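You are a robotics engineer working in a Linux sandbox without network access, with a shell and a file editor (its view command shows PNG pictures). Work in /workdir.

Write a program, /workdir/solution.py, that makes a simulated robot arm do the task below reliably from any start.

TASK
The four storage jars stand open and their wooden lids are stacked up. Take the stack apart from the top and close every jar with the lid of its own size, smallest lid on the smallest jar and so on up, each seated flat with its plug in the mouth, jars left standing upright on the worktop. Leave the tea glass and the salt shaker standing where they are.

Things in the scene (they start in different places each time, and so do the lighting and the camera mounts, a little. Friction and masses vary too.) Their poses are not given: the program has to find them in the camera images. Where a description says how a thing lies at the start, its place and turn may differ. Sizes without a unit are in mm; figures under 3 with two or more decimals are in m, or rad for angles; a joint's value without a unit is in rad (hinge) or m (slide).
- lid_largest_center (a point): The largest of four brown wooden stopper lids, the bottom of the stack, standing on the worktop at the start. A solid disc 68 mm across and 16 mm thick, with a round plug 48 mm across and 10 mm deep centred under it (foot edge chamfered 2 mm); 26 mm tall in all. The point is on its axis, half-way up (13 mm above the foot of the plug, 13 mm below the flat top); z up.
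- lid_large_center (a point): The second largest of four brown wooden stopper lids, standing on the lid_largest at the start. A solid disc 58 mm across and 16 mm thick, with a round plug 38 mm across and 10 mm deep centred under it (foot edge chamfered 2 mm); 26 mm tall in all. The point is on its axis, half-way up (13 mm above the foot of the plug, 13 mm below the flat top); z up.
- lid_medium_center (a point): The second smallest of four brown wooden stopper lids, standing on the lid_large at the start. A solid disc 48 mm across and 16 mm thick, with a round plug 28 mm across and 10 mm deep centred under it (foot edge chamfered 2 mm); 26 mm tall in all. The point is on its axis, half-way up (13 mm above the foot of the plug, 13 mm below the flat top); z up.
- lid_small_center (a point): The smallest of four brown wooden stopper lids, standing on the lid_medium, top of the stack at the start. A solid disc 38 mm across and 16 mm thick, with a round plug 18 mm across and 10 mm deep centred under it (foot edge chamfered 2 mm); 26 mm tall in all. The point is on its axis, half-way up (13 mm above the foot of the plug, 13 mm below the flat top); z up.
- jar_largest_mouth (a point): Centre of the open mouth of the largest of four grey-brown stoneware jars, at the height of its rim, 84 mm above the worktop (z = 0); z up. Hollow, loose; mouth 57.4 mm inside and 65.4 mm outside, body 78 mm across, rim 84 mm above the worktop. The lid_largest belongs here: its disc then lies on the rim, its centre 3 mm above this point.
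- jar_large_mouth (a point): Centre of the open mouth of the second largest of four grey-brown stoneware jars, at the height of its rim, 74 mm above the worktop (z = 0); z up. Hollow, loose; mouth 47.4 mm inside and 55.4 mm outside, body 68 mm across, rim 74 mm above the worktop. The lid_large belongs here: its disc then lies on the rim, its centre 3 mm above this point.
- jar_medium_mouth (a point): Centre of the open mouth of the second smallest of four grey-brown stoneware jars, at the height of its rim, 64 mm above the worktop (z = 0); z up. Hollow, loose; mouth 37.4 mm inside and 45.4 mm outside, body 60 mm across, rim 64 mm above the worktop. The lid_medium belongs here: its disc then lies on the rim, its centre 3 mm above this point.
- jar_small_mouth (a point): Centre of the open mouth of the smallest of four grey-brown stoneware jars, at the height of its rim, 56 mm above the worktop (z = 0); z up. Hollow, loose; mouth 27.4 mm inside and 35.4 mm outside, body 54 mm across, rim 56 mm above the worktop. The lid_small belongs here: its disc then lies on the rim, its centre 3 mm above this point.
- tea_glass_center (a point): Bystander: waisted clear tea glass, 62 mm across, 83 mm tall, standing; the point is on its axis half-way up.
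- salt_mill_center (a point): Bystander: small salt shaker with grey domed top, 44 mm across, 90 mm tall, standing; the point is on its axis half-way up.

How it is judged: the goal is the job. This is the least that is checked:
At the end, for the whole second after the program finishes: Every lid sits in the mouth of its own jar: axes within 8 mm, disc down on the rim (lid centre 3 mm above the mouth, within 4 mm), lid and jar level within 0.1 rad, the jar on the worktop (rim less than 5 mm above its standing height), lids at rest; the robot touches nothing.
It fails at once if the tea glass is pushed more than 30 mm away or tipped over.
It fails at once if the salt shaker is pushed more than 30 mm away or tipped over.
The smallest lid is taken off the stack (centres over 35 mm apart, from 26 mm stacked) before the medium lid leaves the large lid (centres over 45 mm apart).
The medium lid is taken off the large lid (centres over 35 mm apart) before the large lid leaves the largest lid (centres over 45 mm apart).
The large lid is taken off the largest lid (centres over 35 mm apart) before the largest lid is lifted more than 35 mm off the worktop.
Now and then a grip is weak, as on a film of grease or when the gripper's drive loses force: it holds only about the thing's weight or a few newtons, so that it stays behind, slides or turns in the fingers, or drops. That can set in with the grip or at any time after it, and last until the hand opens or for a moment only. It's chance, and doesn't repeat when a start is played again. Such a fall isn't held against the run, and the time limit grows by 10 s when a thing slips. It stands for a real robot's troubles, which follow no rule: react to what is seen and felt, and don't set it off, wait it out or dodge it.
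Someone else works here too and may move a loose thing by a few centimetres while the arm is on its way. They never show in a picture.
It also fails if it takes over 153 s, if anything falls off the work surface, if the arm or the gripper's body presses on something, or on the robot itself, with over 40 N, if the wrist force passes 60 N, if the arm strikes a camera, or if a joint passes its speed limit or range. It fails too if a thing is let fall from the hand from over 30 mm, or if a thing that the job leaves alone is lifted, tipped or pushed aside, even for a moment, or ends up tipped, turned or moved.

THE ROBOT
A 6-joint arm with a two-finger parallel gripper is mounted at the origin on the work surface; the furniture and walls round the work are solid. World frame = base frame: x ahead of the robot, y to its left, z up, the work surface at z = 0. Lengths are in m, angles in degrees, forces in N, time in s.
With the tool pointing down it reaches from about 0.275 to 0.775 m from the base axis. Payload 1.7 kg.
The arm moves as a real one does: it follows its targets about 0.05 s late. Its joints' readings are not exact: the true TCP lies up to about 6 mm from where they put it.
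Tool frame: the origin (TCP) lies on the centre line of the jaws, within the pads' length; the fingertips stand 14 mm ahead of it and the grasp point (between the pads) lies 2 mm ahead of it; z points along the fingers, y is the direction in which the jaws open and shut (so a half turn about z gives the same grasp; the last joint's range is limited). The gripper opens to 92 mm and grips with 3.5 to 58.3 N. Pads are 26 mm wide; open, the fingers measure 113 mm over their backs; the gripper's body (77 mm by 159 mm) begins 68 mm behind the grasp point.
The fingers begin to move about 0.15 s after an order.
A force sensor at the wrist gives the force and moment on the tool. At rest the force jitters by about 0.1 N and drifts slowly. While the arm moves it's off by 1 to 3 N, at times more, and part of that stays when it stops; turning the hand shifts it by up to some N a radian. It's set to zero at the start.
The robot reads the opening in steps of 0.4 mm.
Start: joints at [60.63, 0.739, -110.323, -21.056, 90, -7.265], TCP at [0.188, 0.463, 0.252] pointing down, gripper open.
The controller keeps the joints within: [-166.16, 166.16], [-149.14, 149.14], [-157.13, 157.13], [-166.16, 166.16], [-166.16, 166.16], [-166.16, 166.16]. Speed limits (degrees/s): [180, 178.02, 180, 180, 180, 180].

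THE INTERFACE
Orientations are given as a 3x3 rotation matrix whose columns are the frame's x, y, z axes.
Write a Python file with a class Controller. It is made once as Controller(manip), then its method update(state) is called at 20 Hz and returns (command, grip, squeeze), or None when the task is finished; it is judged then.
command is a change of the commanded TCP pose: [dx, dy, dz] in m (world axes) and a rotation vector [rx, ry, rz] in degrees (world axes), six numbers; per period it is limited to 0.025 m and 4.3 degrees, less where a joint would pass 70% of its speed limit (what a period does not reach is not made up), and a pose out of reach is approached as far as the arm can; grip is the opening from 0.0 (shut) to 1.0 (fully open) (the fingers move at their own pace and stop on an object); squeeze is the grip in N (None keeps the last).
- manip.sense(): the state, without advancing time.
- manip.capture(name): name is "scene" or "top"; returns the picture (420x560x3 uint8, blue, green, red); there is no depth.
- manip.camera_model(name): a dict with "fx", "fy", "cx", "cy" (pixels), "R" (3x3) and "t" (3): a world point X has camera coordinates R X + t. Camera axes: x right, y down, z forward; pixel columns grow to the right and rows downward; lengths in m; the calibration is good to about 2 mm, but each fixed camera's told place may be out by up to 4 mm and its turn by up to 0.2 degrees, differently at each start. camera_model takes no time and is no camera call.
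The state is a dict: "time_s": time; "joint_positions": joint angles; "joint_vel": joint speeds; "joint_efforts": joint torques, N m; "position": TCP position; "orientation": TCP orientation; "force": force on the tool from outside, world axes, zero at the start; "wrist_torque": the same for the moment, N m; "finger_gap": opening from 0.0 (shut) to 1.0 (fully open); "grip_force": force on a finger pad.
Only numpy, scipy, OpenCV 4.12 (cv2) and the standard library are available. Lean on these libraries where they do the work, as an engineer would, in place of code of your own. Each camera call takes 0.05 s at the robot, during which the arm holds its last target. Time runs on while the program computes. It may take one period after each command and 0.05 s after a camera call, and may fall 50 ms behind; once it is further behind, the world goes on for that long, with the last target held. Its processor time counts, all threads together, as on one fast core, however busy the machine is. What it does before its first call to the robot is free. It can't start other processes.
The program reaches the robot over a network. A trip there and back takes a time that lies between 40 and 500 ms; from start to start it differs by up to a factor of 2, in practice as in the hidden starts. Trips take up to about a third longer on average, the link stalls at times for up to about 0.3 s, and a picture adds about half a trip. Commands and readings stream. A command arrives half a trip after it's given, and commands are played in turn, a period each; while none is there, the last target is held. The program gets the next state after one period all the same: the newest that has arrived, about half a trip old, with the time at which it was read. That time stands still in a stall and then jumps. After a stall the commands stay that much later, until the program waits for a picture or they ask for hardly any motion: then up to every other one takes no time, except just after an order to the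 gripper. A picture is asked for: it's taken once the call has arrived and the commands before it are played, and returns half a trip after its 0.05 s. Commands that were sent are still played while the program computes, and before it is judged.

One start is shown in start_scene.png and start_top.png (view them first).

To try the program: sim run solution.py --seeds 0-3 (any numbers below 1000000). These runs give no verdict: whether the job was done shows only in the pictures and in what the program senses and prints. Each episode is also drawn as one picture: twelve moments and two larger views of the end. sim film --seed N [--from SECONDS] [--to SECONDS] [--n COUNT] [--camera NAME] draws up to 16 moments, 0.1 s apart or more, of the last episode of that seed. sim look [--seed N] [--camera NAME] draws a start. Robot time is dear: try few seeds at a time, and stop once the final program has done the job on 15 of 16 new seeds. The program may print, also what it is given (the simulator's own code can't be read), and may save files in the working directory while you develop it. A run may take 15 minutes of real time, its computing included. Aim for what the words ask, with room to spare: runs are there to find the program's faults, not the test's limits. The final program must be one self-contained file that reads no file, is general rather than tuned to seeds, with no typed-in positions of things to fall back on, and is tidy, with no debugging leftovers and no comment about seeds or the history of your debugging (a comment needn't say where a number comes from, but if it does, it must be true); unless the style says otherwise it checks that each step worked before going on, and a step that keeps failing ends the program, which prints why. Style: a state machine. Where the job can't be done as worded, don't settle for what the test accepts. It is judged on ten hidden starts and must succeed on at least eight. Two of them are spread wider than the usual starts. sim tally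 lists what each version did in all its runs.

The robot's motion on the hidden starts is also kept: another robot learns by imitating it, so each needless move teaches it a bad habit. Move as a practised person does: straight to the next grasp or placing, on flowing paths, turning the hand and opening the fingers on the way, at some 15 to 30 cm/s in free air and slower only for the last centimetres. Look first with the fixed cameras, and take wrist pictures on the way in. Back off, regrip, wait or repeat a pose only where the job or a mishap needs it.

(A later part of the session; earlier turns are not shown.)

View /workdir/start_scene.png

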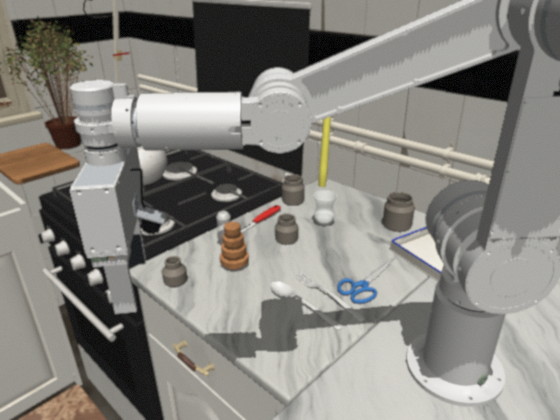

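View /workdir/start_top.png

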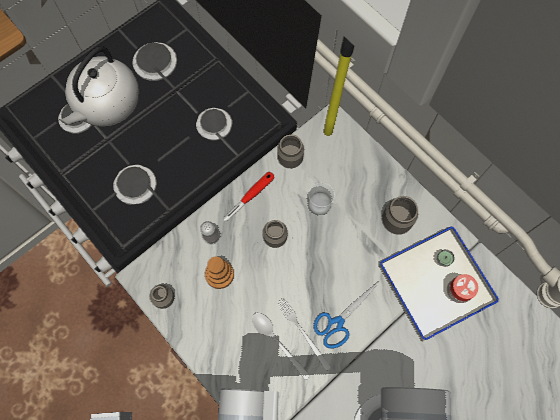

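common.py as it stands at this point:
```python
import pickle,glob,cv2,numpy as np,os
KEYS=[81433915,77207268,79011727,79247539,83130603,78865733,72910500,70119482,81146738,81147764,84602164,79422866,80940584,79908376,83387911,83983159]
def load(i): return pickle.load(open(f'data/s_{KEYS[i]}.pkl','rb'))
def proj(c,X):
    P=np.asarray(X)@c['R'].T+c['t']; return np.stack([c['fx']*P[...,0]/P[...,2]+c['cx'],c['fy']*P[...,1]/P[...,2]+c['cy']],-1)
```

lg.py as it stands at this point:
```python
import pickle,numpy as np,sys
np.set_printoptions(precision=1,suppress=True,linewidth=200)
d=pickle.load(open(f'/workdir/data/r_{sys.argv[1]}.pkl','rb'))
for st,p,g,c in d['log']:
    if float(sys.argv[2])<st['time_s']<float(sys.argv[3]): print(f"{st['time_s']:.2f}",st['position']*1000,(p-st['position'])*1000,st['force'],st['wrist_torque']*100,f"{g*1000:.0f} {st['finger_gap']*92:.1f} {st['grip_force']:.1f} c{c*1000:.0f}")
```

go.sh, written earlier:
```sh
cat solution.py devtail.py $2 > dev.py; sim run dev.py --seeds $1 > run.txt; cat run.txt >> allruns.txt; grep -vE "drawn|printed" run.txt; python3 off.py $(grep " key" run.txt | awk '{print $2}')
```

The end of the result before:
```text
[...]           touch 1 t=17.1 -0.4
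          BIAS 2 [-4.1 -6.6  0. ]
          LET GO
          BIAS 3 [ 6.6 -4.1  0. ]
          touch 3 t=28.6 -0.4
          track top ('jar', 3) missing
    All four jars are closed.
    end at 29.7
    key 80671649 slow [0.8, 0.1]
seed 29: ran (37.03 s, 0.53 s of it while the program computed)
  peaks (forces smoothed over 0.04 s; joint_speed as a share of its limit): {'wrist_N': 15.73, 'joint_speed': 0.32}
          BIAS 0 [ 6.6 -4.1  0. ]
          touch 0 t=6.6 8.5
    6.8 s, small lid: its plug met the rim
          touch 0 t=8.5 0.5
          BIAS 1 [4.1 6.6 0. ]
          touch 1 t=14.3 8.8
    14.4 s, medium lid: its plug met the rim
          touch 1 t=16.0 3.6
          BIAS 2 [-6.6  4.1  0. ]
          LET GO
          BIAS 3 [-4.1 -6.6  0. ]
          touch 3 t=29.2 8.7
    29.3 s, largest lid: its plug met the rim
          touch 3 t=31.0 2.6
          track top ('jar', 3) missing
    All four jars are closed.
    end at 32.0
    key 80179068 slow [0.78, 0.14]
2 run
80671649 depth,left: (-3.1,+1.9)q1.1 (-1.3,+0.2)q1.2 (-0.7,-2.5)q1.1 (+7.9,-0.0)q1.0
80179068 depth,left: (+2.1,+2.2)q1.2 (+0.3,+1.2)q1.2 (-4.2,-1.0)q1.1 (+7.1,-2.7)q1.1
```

```bash
cd /workdir; cat > fin.py <<'E'
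import pickle,numpy as np,cv2,sys
from common import proj
rows=[]
for key in sys.argv[1:]:
    d=pickle.load(open(f'data/r_{key}.pkl','rb')); T=[]
    for n,i in (('scene',-2),('top',-1)):
      for j in d['jars']:
        u,v=proj(d['cams'][n],j); T.append(cv2.resize(cv2.getRectSubPix(d['pics'][i][1],(56,56),(u,v)),(200,200) if len(sys.argv)<6 else (120,120),interpolation=cv2.INTER_CUBIC))
    rows.append(np.hstack(T))
if len(rows)>4:
    rows+=[rows[0]*0]*(len(rows)%2); rows=[np.hstack(rows[k:k+2]) for k in range(0,len(rows),2)]
cv2.imwrite('pics/z.png',np.vstack(rows))
E
python3 fin.py 80671649 80179068 77823777; python3 lg.py 80671649 27.6 28.9
```

View /workdir/pics/z.png

```text
27.62 [503.3 -79.6 121.2] [ 3.2 -2.  -3. ] [-0.7 -0.2 -0.2] [-0.8 -1.3 -1.3] 0 66.8 20.0 c0
27.65 [503.3 -79.7 121.1] [ 4.2 -2.3 -4.1] [-0.7 -0.3 -0.2] [-0.9 -1.8 -1.2] 0 66.8 20.0 c0
27.73 [503.8 -80.1 120.3] [ 4.6 -2.2 -4.6] [-0.8 -0.2 -0.7] [-0.9  0.6 -0.2] 0 66.8 20.0 c0
27.77 [504.9 -80.6 119.5] [ 4.3 -2.  -5.3] [-0.7 -0.6 -0.1] [-0.7 -1.7 -0.1] 0 66.8 20.0 c0
27.83 [506.5 -81.3 118.5] [ 3.3 -1.6 -5.8] [-1.3 -0.8 -0.1] [-1.5 -2.5 -1. ] 0 66.8 20.0 c0
27.85 [506.9 -81.4 118.1] [ 3.2 -1.6 -7. ] [-0.8 -0.1  0.2] [-0.8 -2.3 -1.1] 0 66.8 20.0 c0
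27.93 [508.8 -82.2 115.7] [ 1.6 -0.9 -6.2] [-1.  -0.2  0.4] [-1.3 -2.8 -1.4] 0 66.8 20.0 c0
27.98 [509.4 -82.5 114.3] [ 1.2 -0.8 -6.4] [-0.8 -0.3  0.5] [-1.8 -2.3 -0.9] 0 66.8 20.0 c1
28.03 [509.9 -82.7 112.3] [ 0.8 -0.5 -5.8] [-0.7  0.1  0.5] [-1.6 -3.1 -1.6] 0 66.8 20.0 c1
28.07 [510.1 -82.8 111.2] [ 0.6 -0.5 -5.9] [-0.2 -1.2  0. ] [-0.6 -2.7 -1.4] 0 66.8 20.0 c1
28.13 [510.6 -82.8 109.2] [ 0.1 -0.4 -5. ] [-1.6 -0.   1. ] [11.1 13.3 -1.5] 0 66.8 20.0 c1
28.18 [510.9 -82.9 108. ] [-0.1 -0.3 -4.7] [-1.4  0.7  1.2] [13.9 17.2 -1.7] 0 66.8 20.0 c2
28.23 [511.1 -83.  107.1] [-0.4 -0.3 -4.6] [-1.3 -0.   0.1] [ 5.6 10.1 -0.9] 0 66.8 20.0 c0
28.27 [511.4 -83.1 106.4] [-0.7 -0.2 -4.6] [-1.4  0.4 -0.1] [11.5 17.7 -1.2] 0 66.8 20.0 c0
28.33 [511.8 -83.2 105.3] [-1.1 -0.1 -4.2] [-1.5  0.4  0.1] [10.3 17.5 -1.4] 0 66.8 20.0 c0
28.38 [511.9 -83.2 104.5] [-1.2 -0.  -4. ] [-1.4  0.  -0.4] [ 9.4 14.8 -1. ] 0 66.8 20.0 c0
28.43 [511.8 -83.2 103.7] [-1.1 -0.  -3.7] [-0.9 -0.3  0. ] [ 5.   7.5 -1.2] 0 66.8 20.0 c0
28.47 [511.7 -83.2 103.1] [-1.  -0.1 -3.6] [-0.4  0.  -0.3] [ 1.4  2.2 -1.3] 0 66.8 20.0 c0
28.52 [511.5 -83.1 102.2] [-0.8 -0.1 -3. ] [-0.4 -0.1 -0.6] [-0.8 -1.4 -1.2] 0 66.8 20.0 c0
28.58 [511.4 -83.1 101.5] [-0.7 -0.1  0. ] [-1.9 -0.1  3.7] [ 1.1 15.3 -2.2] 0 66.8 20.0 c0
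28.62 [511.7 -83.2 101.4] [-1.  -0.1  0. ] [-2.1  0.1  4.7] [ 2.2 28.  -2.3] 82 66.8 20.0 c3
28.65 [511.9 -83.2 101.4] [-1.2 -0.   0.1] [-2.7  0.4  5.9] [ 5.9 40.6 -1.8] 82 66.8 20.0 c42
```

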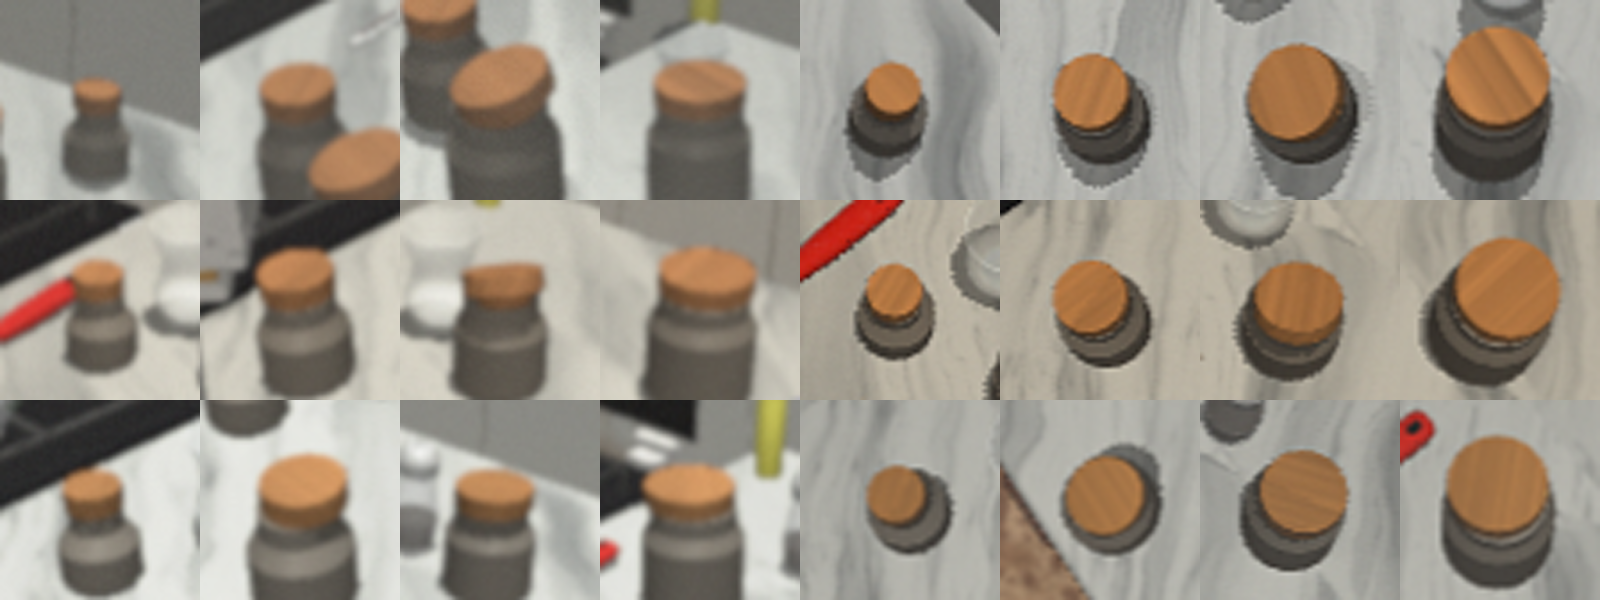

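```bash
cd /workdir && sed -n 1,560p solution.py
```

```bash
cd /workdir && sed -n 560,1200p solution.py
```

```bash
cd /workdir && cat go.sh devtail.py bias.py drop.py; sim tally
```

```text
"""Close four jars with the lids from a stack, working from the top of the stack down.

Jars and lids are found by matching drawn models to the two fixed cameras' pictures. A Kalman
filter ties the cameras and the arm together. For each lid the state machine runs

    approach -> grasp -> carry -> seat -> release

and its other states deal with things that are hidden, moved, dropped or badly seated.
"""
import itertools
from collections import Counter
from dataclasses import dataclass, field, replace

import cv2
import numpy as np
from scipy.ndimage import convolve1d
from scipy.optimize import approx_fprime, least_squares
from scipy.spatial.transform import Rotation

cv2.setNumThreads(1)

PERIOD = 0.05
UP = np.array([0.0, 0.0, 1.0])
FLAT = np.array([1.0, 1.0, 0.0])

# Lids and jars, smallest first.
NAMES = ("small", "medium", "large", "largest")
LID_R = (0.019, 0.024, 0.029, 0.034)
PLUG_R = (0.009, 0.014, 0.019, 0.024)
MOUTH_R = (0.0137, 0.0187, 0.0237, 0.0287)
JAR_R = (0.027, 0.030, 0.034, 0.039)
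JAR_H = (0.056, 0.064, 0.074, 0.084)
LID_H = 0.026
PLUG_H = 0.010
DISC = 0.005                    # middle of the disc above the lid's centre
SEAT = 0.003                    # centre of a seated lid above the mouth
TOPPLED = np.arctan2(10, 12)    # tilt of a lid that leans on its plug's foot and its disc's edge
TILT_SEEN = np.radians([16, 13, 11.5, 9])   # smaller tilts of a lid are lost in the noise of its outline
PLAY = 0.0047                   # radial play of a plug in its mouth

# The workplace: the part of the worktop that is searched, and the wall on the right.
REGION = ((0.28, 0.76), (-0.40, 0.40))
WALL_NORMAL = np.array([-0.270, 0.963, 0.0])
WALL_OFFSET = 0.473
WALL_PIPES = (0.036, 0.138, 0.214)      # how far they stand out, their lowest and highest point

# The robot.
SHOULDER_H, UPPER_ARM, FOREARM, WRIST_LINK, WRIST_SIDE, TOOL = 0.2596, 0.3156, 0.3135, 0.1993, 0.0632, 0.21
FULL_GAP = 0.092
GRIP_DEPTH = 0.0105             # middle of a gripped disc ahead of the TCP
SQUEEZE = 20.0
TOUCH = 2.5                     # rise of the wrist force that counts as contact
SPEED, ACCELERATION = 0.28, 0.9
TURN_RATE, JOINT_RATE = np.radians(75), np.radians(90)
YAWS = np.radians(np.arange(-130, 111, 8.0))
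SEAT_LEAN, TABLE_LEAN = np.radians(25), np.radians(47)      # most the hand may lean there

FOUND, HIDDEN, MISSING = "found", "hidden", "missing"
LOOSE, HELD, SEATED, LOST = "loose", "held", "seated", "lost"


class GiveUp(Exception):
    """A step keeps failing."""


def unit(v):
    return v / (np.linalg.norm(v, axis=-1, keepdims=True) + 1e-12)


def apart(p, q):
    """Horizontal distance."""
    return np.hypot(p[0] - q[0], p[1] - q[1])


def wrap(angle):
    return (angle + np.pi) % (2 * np.pi) - np.pi


def in_region(p):
    return all(low < c < high for c, (low, high) in zip(p, REGION))


# ---------------------------------------------------------------- shapes
# A shape is a list of cone sections (radius, height, radius, height, grey level), bottom up.

def jar_shape(k):
    body, neck, mouth, h = JAR_R[k], MOUTH_R[k] + 0.004, MOUTH_R[k], JAR_H[k]
    return [(body, -h, body, -0.026, 0.38), (body, -0.026, neck, -0.012, 0.55),
            (neck, -0.012, neck, 0, 0.38), (neck, 0, neck, 0, 0.66), (mouth, 0, mouth, 0, 0.36)]


def lid_shape(k):
    disc, plug = LID_R[k] - 0.0003, PLUG_R[k] - 0.0003
    return [(plug - 0.001, -0.0127, plug, -0.003, 1.0), (disc, -0.0027, disc, 0.0127, 1.0)]


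SHAKER = [(0.021, 0, 0.020, 0.034, 0.45), (0.020, 0.034, 0.017, 0.066, 0.6), (0.018, 0.070, 0.015, 0.090, 1.0)]
GLASS = [(0.031, 0, 0.031, 0.083, 1.0)]
CIRCLE = np.exp(2j * np.pi * np.arange(32) / 32)


@dataclass(eq=False)
class Solid:
    """A solid of revolution. What lies below the height rim is out of sight inside a jar."""
    shape: list
    at: np.ndarray
    axis: np.ndarray = field(default_factory=UP.copy)
    rim: float = -np.inf

    def hulls(self):
        """The points of each section."""
        x, y, z = self.axis
        u = unit(np.array([0.0, z, -y]) if abs(x) < 0.9 else np.array([-z, 0.0, x]))
        ring = np.outer(CIRCLE.real, u) + np.outer(CIRCLE.imag, np.cross(self.axis, u))
        lowest = (-np.inf, -np.inf, self.rim)
        return [np.maximum(self.at + np.vstack([r0 * ring + z0 * self.axis, r1 * ring + z1 * self.axis]), lowest)
                for r0, z0, r1, z1, _ in self.shape]

    def extent(self):
        """Radius, bottom and top of the upright cylinder round the solid."""
        points = np.vstack(self.hulls())
        return np.linalg.norm((points - self.at)[:, :2], axis=1).max(), points[:, 2].min(), points[:, 2].max()


def hulls_of(solids):
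    return [hull for solid in solids for hull in solid.hulls()]


def jar_at(k, place):
    return Solid(jar_shape(k), np.array([place[0], place[1], JAR_H[k]]))


def stable_axis(axis):
    """The nearest way in which a lid can rest on a flat support: upright, toppled, on edge or upside down."""
    level = unit(axis * FLAT)
    return max((UP, np.cos(TOPPLED) * UP + np.sin(TOPPLED) * level, level, -UP), key=lambda stable: stable @ axis)


def stack_at(place):
    return [Solid(lid_shape(k), np.array([place[0], place[1], LID_H * (3.5 - k)])) for k in range(4)]


# ---------------------------------------------------------------- the robot's geometry

def attitude(yaw, lean):
    """Tool pointing down with its x axis at the azimuth yaw, then leant about the jaw axis."""
    return Rotation.from_euler("ZXY", np.stack(np.broadcast_arrays(yaw, np.pi, lean), -1)).as_matrix()


def held_axis(twist):
    """A held lid's axis in the tool frame. It is upright when the hand leans by twist."""
    return np.array([np.sin(twist), 0.0, -np.cos(twist)])


def hand_boxes(gap):
    """Two fingers, body, camera bracket and wrist as (low, high) corners in the tool frame."""
    half = gap / 2
    return [((-0.013, half, -0.066), (0.013, half + 0.0105, 0.014)),
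            ((-0.013, -half - 0.0105, -0.066), (0.013, -half, 0.014)),
            ((-0.026, -0.080, -0.172), (0.026, 0.080, -0.066)),
            ((-0.066, -0.025, -0.120), (-0.026, 0.025, -0.070)),
            ((-0.030, -0.030, -0.260), (0.030, 0.030, -0.172))]


def hand_points(gap):
    """Points on the hand's surface in the tool frame."""
    parts = []
    for low, high in hand_boxes(gap):
        axes = [np.linspace(a, b, 2 + int((b - a) / step)) for a, b, step in zip(low, high, (0.016, 0.016, 0.035))]
        grid = np.stack(np.meshgrid(*axes), -1).reshape(-1, 3)
        parts.append(grid[((grid == low) | (grid == high)).any(1)])
    return np.vstack(parts)


def arm_of(p, R):
    """For tool poses: the six joint angles, the axis of the pitch joints, and the places of elbow and joint 4."""
    def dot(a, b):
        return (a * b).sum(-1)

    centre = p - TOOL * R[..., 2]
    q1 = (np.arctan2(centre[..., 1], centre[..., 0])
          - np.arcsin(WRIST_SIDE / np.linalg.norm(centre[..., :2], axis=-1).clip(0.07)))
    ahead = np.stack([np.cos(q1), np.sin(q1), 0 * q1], -1)
    side = np.cross(UP, ahead)
    link = unit(np.cross(R[..., 2], side))
    wrist = centre - WRIST_LINK * link - WRIST_SIDE * side
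    out, up = dot(wrist, ahead), wrist[..., 2] - SHOULDER_H
    q3 = -np.arccos(((out ** 2 + up ** 2 - UPPER_ARM ** 2 - FOREARM ** 2) / (2 * UPPER_ARM * FOREARM)).clip(-1, 1))
    q2 = np.arctan2(out, up) + np.arctan2(FOREARM * np.sin(q3), UPPER_ARM + FOREARM * np.cos(q3))
    q4 = np.arctan2(dot(link, ahead), link[..., 2]) - q2 + q3
    q5, q6 = np.arccos(-dot(side, R[..., 2])), np.arctan2(-dot(link, R[..., 1]), dot(link, R[..., 0]))
    elbow = SHOULDER_H * UP + UPPER_ARM * (np.sin(q2)[..., None] * ahead + np.cos(q2)[..., None] * UP)
    return np.stack([q1, q2, q3, q4, q5, q6], -1), side, elbow, wrist


def workable(p, R):
    """Whether the arm takes the poses well within its range, its wrist clear of the jars and the wall."""
    q, _, _, wrist = arm_of(p, R)
    return ((abs(q) < np.radians(154)).all(-1) & (q[..., 2] < np.radians(-35))
            & (wrist[..., 2] > 0.15) & (wrist @ WALL_NORMAL + WALL_OFFSET > 0.11))


def robot_hulls(p, R, gap):
    """Convex hulls of the hand and the arm."""
    _, side, elbow, wrist = arm_of(p, R)
    shoulder, link = SHOULDER_H * UP, unit(np.cross(R[:, 2], side))

    def drum(centre, radius, start, end, axis=side):
        return Solid([(radius, start, radius, end, 0)], centre, axis).hulls()[0]

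    arm = [drum(shoulder, 0.060, -SHOULDER_H, 0, UP), drum(shoulder, 0.064, -0.105, 0.092),
           np.vstack([drum(shoulder, 0.060, 0.048, 0.090), drum(elbow, 0.050, 0.048, 0.090)]),
           drum(elbow, 0.060, -0.022, 0.155),
           np.vstack([drum(elbow, 0.050, -0.015, 0.015), drum(wrist, 0.036, -0.015, 0.015)]),
           drum(wrist, 0.038, -0.065, 0.085), drum(wrist + WRIST_SIDE * side, 0.035, 0, WRIST_LINK, link)]
    return arm + [p + np.array(list(itertools.product(*zip(*box)))) @ R.T for box in hand_boxes(gap)]


# ---------------------------------------------------------------- vision

class Camera:
    def __init__(self, model):
        self.model = model
        self.R, self.t = np.array(model["R"]), np.array(model["t"])
        self.f = np.array([model["fx"], model["fy"]])
        self.c = np.array([model["cx"], model["cy"]])
        self.origin = -self.R.T @ self.t

    def corrected(self, error):
        turn = cv2.Rodrigues(error[:3])[0]
        return Camera({**self.model, "R": turn @ self.R, "t": turn @ self.t + error[3:]})

    def project(self, points):
        p = points @ self.R.T + self.t
        return self.f * p[..., :2] / p[..., 2:] + self.c

    def on_plane(self, pixel, z):
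        ray = self.R.T @ np.append((pixel - self.c) / self.f, 1.0)
        return self.origin + ray * (z - self.origin[2]) / ray[2]

    def miss(self, pixel, point):
        """How far right of and below the point the pixel lies, in metres at the point's distance."""
        return (pixel - self.project(point)) / self.f * (self.R[2] @ point + self.t[2])

    def frame(self, hulls, margin):
        """Corner and size of the window round the hulls."""
        px = self.project(np.vstack(hulls))
        corner = np.floor(px.min(0)).astype(int) - margin
        return corner, np.ceil(px.max(0)).astype(int) + margin + 1 - corner

    def paint(self, hulls, corner, size, values=None, ground=0.0, scale=4):
        """Draw convex hulls, in order, into a window of the picture."""
        canvas = np.full((size[1] * scale, size[0] * scale), ground, np.float32)
        for points, value in zip(hulls, values or itertools.repeat(1.0)):
            px = (self.project(points) - corner + 0.5) * scale - 0.5
            cv2.fillConvexPoly(canvas, cv2.convexHull(np.round(px * 16).astype(np.int32)), value, shift=4)
        return cv2.resize(canvas, tuple(size), interpolation=cv2.INTER_AREA)

    def unhidden(self, hidden, corner, size):
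        return 1 - cv2.dilate(self.paint(hidden, corner, size, scale=1), np.ones((3, 3)))

    def exposure(self, solids, hidden):
        """Share of the solids' image that nothing hides."""
        hulls = hulls_of(solids)
        window = self.frame(hulls, 1)
        image = self.paint(hulls, *window, scale=1)
        return (image * self.unhidden(hidden, *window)).sum() / image.sum()


def crop(image, corner, size):
    shift = np.float32([[1, 0, -corner[0]], [0, 1, -corner[1]]])
    return cv2.warpAffine(image, shift, tuple(size), flags=cv2.INTER_NEAREST, borderMode=cv2.BORDER_REPLICATE)


def edge_field(image, knee):
    """Saturated gradient (two channels) and the same with its angle doubled, which has no sign."""
    x, y = cv2.Scharr(image, -1, 1, 0, scale=1 / 32), cv2.Scharr(image, -1, 0, 1, scale=1 / 32)
    length = cv2.magnitude(x, y) + 1e-6
    gain = 1 / cv2.sqrt(length * length + knee ** 2)
    return cv2.merge([x * gain, y * gain, (x * x - y * y) * gain / length, 2 * x * y * gain / length])


@dataclass
class Sighting:
    pixel: np.ndarray
    cov: np.ndarray
    quality: float              # about 1 when every expected edge is there
    visible: float              # share of the edges that nothing hides


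class Picture:
    """One camera picture. Jars are matched in its "grey" edges, lids in its "wood" edges."""

    def __init__(self, name, image, camera):
        self.name, self.camera = name, camera
        self.blur = 0.7 if name == "top" else 1.1
        grid = np.stack(np.meshgrid(np.linspace(0.35, 0.6, 20), np.linspace(-0.25, 0.25, 30), [0.0]), -1)
        u, v = camera.project(grid.reshape(-1, 3)).round().astype(int).T
        samples = image[v, u].astype(np.float32)
        worktop = np.median(samples[samples.sum(1) >= np.median(samples.sum(1))], axis=0)
        planes = cv2.split(cv2.GaussianBlur(image.astype(np.float32), (0, 0), 0.6))
        b, g, r = (plane / level + 0.02 for plane, level in zip(planes, worktop))
        self.grey = (b + g + r) / 3
        self.red, self.yellow = np.log(r / g), np.log(g / b)
        hue = (r - g) / np.maximum(r - b, 0.05)
        self.wood = ((self.red + self.yellow > 0.27) & (abs(hue - 0.56) < 0.18) & (r - b > 0.05)).astype(np.float32)
        self.warmth = r - b
        self.not_wood = np.maximum(b - 0.8 * (r - b), 0)        # near zero on wood, lit or shaded

    def edges(self, channel, corner, size):
        if channel == "grey":
            return edge_field(np.sqrt(crop(self.grey, corner, size)), 0.025)
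        near_wood = cv2.blur(cv2.dilate(crop(self.wood, corner, size), np.ones((7, 7))), (3, 3))
        return edge_field(-crop(self.not_wood, corner, size), 0.09) * near_wood[..., None]

    def wood_cover(self, corner, size):
        """The share of each pixel that shows wood."""
        wood = cv2.morphologyEx(crop(self.wood, corner, size), cv2.MORPH_OPEN, np.ones((3, 3)))
        near, far = np.ones((3, 3)), np.ones((5, 5))
        level, warmth = crop(self.not_wood, corner, size), crop(self.warmth, corner, size)
        high, low, warmest = cv2.dilate(level, far), cv2.erode(level, far), cv2.dilate(warmth, far)
        # On the border the mix shows in not_wood against a light ground, and in warmth against a dark one.
        mix = ((high - level) * (high - low) + 0.15 * warmth * warmest) / ((high - low) ** 2 + 0.15 * warmest ** 2 + 1e-6)
        return np.where(cv2.dilate(wood, near) > cv2.erode(wood, far), mix, wood)

    def draw(self, hulls, corner, size, values=None, ground=0.0):
        return cv2.GaussianBlur(self.camera.paint(hulls, corner, size, values, ground), (0, 0), self.blur)

    def match(self, solids, channel, reach, hidden=()):
        """Score of the solids' edges at every shift up to reach pixels, and what it was made from."""
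        hulls = hulls_of(solids)
        corner, size = self.camera.frame(hulls, 4)
        outline = self.draw(hulls, corner, size)
        if channel == "wood":
            template, unsigned = edge_field(outline, 0.25), 0.0
        else:       # what lies behind the outline may be lighter or darker than the solid
            greys = [section[-1] for solid in solids for section in solid.shape]
            template = edge_field(np.sqrt(self.draw(hulls, corner, size, greys, 1.0)), 0.05)
            unsigned = 0.75 * np.clip(8 - 8 * outline, 0, 1)[..., None]
        whole = (template[..., :2] ** 2).sum()
        template *= self.camera.unhidden(hidden, corner, size)[..., None]
        normals = template[..., :2].copy()
        shown = (normals ** 2).sum() + 1e-6
        template[..., :2] *= 1 - unsigned
        template[..., 2:] *= unsigned
        edges = self.edges(channel, corner - reach, size + 2 * reach)
        return cv2.matchTemplate(edges, template, cv2.TM_CCORR) / shown, template, edges, normals, shown / whole

    def find(self, solids, channel, reach, hidden=()):
        """Where the first solid's reference point is seen, near where it is expected."""
        score, template, edges, normals, visible = self.match(solids, channel, reach, hidden)
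        inner = score[1:-1, 1:-1]
        v, u = np.add(np.unravel_index(inner.argmax(), inner.shape), 1)
        dv, du = np.gradient(score[v - 1:v + 2, u - 1:u + 2])
        mixed = (du[2, 1] - du[0, 1]) / 2
        curvature = np.array([[2 * (du[1, 2] - du[1, 1]), mixed], [mixed, 2 * (dv[2, 1] - dv[1, 1])]])
        fraction = np.linalg.pinv(-curvature) @ [du[1, 1], dv[1, 1]]
        pixel = self.camera.project(solids[0].at) + (u - reach, v - reach) + np.clip(fraction, -1, 1)
        support = np.maximum((template * edges[v:v + len(template), u:u + template.shape[1]]).sum(2), 0)
        normals = unit(normals.reshape(-1, 2))
        cov = 4.0 * np.linalg.inv(normals.T @ (support.reshape(-1, 1) * normals) + 0.01 * np.eye(2))
        return Sighting(pixel, cov + 0.25 ** 2 * np.eye(2), float(score[v, u]), float(visible))

    def candidates(self, build, channel, count):
        """The best matches (quality, reference point) on the worktop for the solids build(place)."""
        reach, peaks = 60, []
        for place in itertools.product(np.linspace(*REGION[0], 5)[1::2], np.linspace(*REGION[1], 11)[1::2]):
            solids = build(place)
            score = self.match(solids, channel, reach)[0]
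            best = (score == cv2.dilate(score, np.ones((15, 15)))) & (score > max(0.5 * score.max(), 0.1))
            anchor = self.camera.project(solids[0].at) - reach
            peaks += [(score[v, u], anchor + (u, v)) for v, u in np.argwhere(best)]
        z, places = solids[0].at[2], []
        for _, pixel in sorted(peaks, key=lambda peak: -peak[0]):
            p = self.camera.on_plane(pixel, z)
            if in_region(p) and all(apart(p, q) > 0.025 for q in places):
                places.append(p)
                if len(places) == count:
                    break
        seen = [self.find(build(p), channel, 4) for p in places]
        return sorted([(s.quality, self.camera.on_plane(s.pixel, z)) for s in seen], key=lambda c: -c[0])

    def plan_view(self, image, z):
        """The image on a 2 mm grid over the worktop at height z, and that grid's x and y."""
        x, y = np.meshgrid(np.arange(*REGION[0], 0.002), np.arange(*REGION[1], 0.002))
        px = self.camera.project(np.dstack([x, y, np.full_like(x, z)])).astype(np.float32)
        return cv2.remap(image, px, None, cv2.INTER_LINEAR), x, y

    def find_glass(self, taken):
        """The glass shows as a thin light ring over a bluish patch."""
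        radius = 0.002 * np.hypot(*np.mgrid[-25:26, -25:26])
        ring, inside, around = np.exp(-((radius - 0.030) / 0.0015) ** 2), radius < 0.025, abs(radius - 0.043) < 0.007
        ridge = (self.grey - cv2.medianBlur(self.grey, 5)) / (cv2.blur(self.grey, (9, 9)) + 0.3)
        rim = self.plan_view(np.clip(ridge / 0.015, -1, 1), 0.083)[0]
        blue = self.plan_view(np.clip(-(self.red + self.yellow) / 0.04, -0.25, 1), 0.035)[0]
        light, x, y = self.plan_view(cv2.blur(self.grey, (21, 21)), 0.0)
        score = (cv2.filter2D(rim, -1, ring / ring.sum())
                 + cv2.filter2D(blue, -1, inside / inside.sum() - around / around.sum())) * (light > 0.55)
        for p in taken:
            score[apart((x, y), p) < 0.05] = 0
        return np.array([x.flat[score.argmax()], y.flat[score.argmax()], 0.0])

    def find_gas_pipe(self):
        """The upright yellow pipe, as a list of at most one solid."""
        mask = ((self.yellow > 0.4) & (self.red < 0.15) & (self.grey > 0.15)).astype(np.uint8)
        count, labels, stats, _ = cv2.connectedComponentsWithStats(mask)
        if count < 2 or stats[1:, cv2.CC_STAT_AREA].max() < 200:
            return []
        pixels = np.argwhere(labels == 1 + stats[1:, cv2.CC_STAT_AREA].argmax())[:, ::-1]
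        points = np.array([self.camera.on_plane(pixel, 0.0) for pixel in pixels])
        distance = np.linalg.norm(points - self.camera.origin, axis=1)
        return [Solid([(0.013, 0, 0.013, 0.42, 1.0)], points[distance < distance.min() + 0.011].mean(0))]

    def bare_spots(self, radius):
        """Places with at least the radius of plain worktop round them, and how much they have."""
        sharp = cv2.morphologyEx(self.grey, cv2.MORPH_GRADIENT, np.ones((3, 3))) > 0.14
        plain = ~sharp & (self.grey > 0.55) & (abs(self.red + self.yellow) < 0.08)
        plain, x, y = self.plan_view(plain.astype(np.uint8), 0.0)
        room = 0.002 * cv2.distanceTransform(np.pad(plain, 1), cv2.DIST_L2, 5)[1:-1, 1:-1]
        spots = zip(np.dstack([x, y, 0 * x])[::8, ::8].reshape(-1, 3), room[::8, ::8].ravel())
        return [(spot, bare) for spot, bare in spots if bare > radius]

    def stray_wood(self, known):
        """Pixels at the middle of the lid-sized patches of wood that the known hulls don't explain."""
        wood = self.wood * self.camera.unhidden(known, np.zeros(2), self.wood.shape[::-1])
        wood = cv2.morphologyEx(wood, cv2.MORPH_OPEN, np.ones((3, 3))).astype(np.uint8)
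        _, _, stats, centres = cv2.connectedComponentsWithStats(wood)
        return [centre for centre, area in zip(centres[1:], stats[1:, cv2.CC_STAT_AREA]) if 30 < area < 1800]


class LidFit:
    """Fits a lid's outline, in any pose near a given place, to the wood seen in some pictures."""

    AXES = [UP, -UP] + [np.array([np.sin(tilt) * c.real, np.sin(tilt) * c.imag, np.cos(tilt)])
                        for tilt in (TOPPLED, np.pi / 2) for c in CIRCLE[::4]]

    def __init__(self, k, place, views, other_lids):
        """views holds pairs of a picture and the hulls that may hide the lid in it."""
        self.shape, self.place, self.views = lid_shape(k), place, []
        for picture, hidden in views:
            window = picture.camera.frame(Solid(self.shape, place).hulls(), 14)
            self.views.append((picture, window, picture.wood_cover(*window),
                               picture.draw(hulls_of(other_lids), *window), picture.camera.unhidden(hidden, *window)))

    def misfit(self, hulls):
        """Drawn minus seen wood; wood that is drawn where it may be hidden is no fault."""
        parts = []
        for picture, window, seen, others, free in self.views:
            excess = np.maximum(picture.draw(hulls, *window), others) - seen
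            parts.append(np.minimum(excess, excess * free).ravel())
        return np.concatenate(parts)

    def refine(self, lid, floor=None):
        """The best pose near the lid's, resting on the floor if one is given, and its cost."""
        across = np.linalg.svd(lid.axis[None])[2][1:]

        def posed(q):       # in units of 1 mm and 0.05 rad
            return replace(lid, at=lid.at + 0.001 * q[:3], axis=unit(lid.axis + 0.05 * q[3:] @ across))

        def residual(q):
            hulls = posed(q).hulls()
            gap = 0.0 if floor is None else min(hull[:, 2].min() for hull in hulls) - floor
            return np.concatenate([self.misfit(hulls), [gap / 0.0008], 0.07 * q])

        def slopes(q):
            return (approx_fprime(q, residual, 0.7) + approx_fprime(q, residual, -0.7)) / 2

        result = least_squares(residual, np.zeros(5), slopes, method="lm", x_scale=1.0, ftol=0.01, xtol=0.01, max_nfev=8)
        return posed(result.x), 2 * result.cost

    def gain(self, lid, cost):
        """How much wood the lid explains; zero if that is too little for its size."""
        area = sum((picture.draw(lid.hulls(), *window) * free * (1 - others)).sum()
                   for picture, window, _, others, free in self.views)
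        gain = (self.misfit([]) ** 2).sum() - cost
        return gain if gain > 0.35 * area else 0.0

    def search(self, floor):
        """The best pose of all on a flat support, and its gain."""
        starts = []
        for axis in self.AXES:
            lid = Solid(self.shape, (self.place - 0.003 * axis) * FLAT, axis)
            lid.at += (floor - lid.extent()[1]) * UP
            starts.append(lid)
        tilted = sorted(starts[2:], key=lambda lid: (self.misfit(lid.hulls()) ** 2).sum())
        lid, cost = min((self.refine(lid, floor) for lid in starts[:2] + tilted[:8]), key=lambda fit: fit[1])
        return lid, self.gain(lid, cost)


# ---------------------------------------------------------------- estimation

class Estimate:
    """One Kalman filter over the cameras' errors, the arm's error and the places of the things.

    ("jar", k) and ("lid", k) are x and y; "held" is the held lid's centre in the tool frame.
    """

    def __init__(self, cameras):
        self.told = cameras
        camera_sigma = [0.0016] * 3 + [0.0025] * 3
        sigmas = {"top": camera_sigma, "scene": camera_sigma,
                  "arm": [0.0025, 0.004, 0.002, 0.004, 0.006, 0.002, 0.006], "held": [1.0] * 3,
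                  **{key: [1.0] * 2 for key in itertools.product(("jar", "lid"), range(4))}}
        ends = np.cumsum([len(s) for s in sigmas.values()])
        self.part = {key: slice(end - len(s), end) for (key, s), end in zip(sigmas.items(), ends)}
        self.P = np.diag(np.concatenate(list(sigmas.values())) ** 2)
        self.x = np.zeros(len(self.P))

    def __getitem__(self, key):
        return self.x[self.part[key]].copy()

    def reset(self, key, mean, sigma):
        part = self.part[key]
        self.x[part] = mean
        self.P[part, :] = self.P[:, part] = 0
        self.loosen(key, sigma)

    def loosen(self, key, sigma, shift=0.0):
        part = self.part[key]
        self.x[part] += shift
        self.P[part, part] += np.eye(part.stop - part.start) * np.square(sigma)

    def camera(self, name):
        return self.told[name].corrected(self[name])

    def arm_error(self, p):
        """True TCP minus its reading. Joint offsets act alike at every azimuth."""
        a, radius = self["arm"], np.hypot(p[0], p[1])
        c, s, r = p[0] / radius, p[1] / radius, radius - 0.52
        around, outward = a[0] + a[1] * r, a[2] + a[3] * r + a[4] * (p[2] - 0.09)
        return np.array([c * outward - s * around, s * outward + c * around, a[5] + a[6] * r])

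    def held_centre(self, p, R):
        return p + self.arm_error(p) + R @ self["held"]

    def update(self, predict, measured, cov, gate=np.inf):
        """Fuse a measurement unless it is more than gate deviations off; says whether it was fused."""
        mean, expected = self.x, np.atleast_1d(predict())

        def predict_at(x):
            self.x = x
            return predict()

        H = np.atleast_2d(approx_fprime(mean, predict_at, 1e-6))
        self.x = mean
        S, innovation = H @ self.P @ H.T + cov, measured - expected
        if innovation @ np.linalg.solve(S, innovation) > gate ** 2:
            return False
        gain = np.linalg.solve(S, H @ self.P).T
        self.x = mean + gain @ innovation
        self.P = self.P - gain @ S @ gain.T
        return True

    def see(self, picture, point, sighting, gate=np.inf):
        """Fuse a sighting of point(), and bring the picture's camera up to date."""
        fused = self.update(lambda: self.camera(picture.name).project(point()), sighting.pixel, sighting.cov, gate)
        picture.camera = self.camera(picture.name)
        return fused
```

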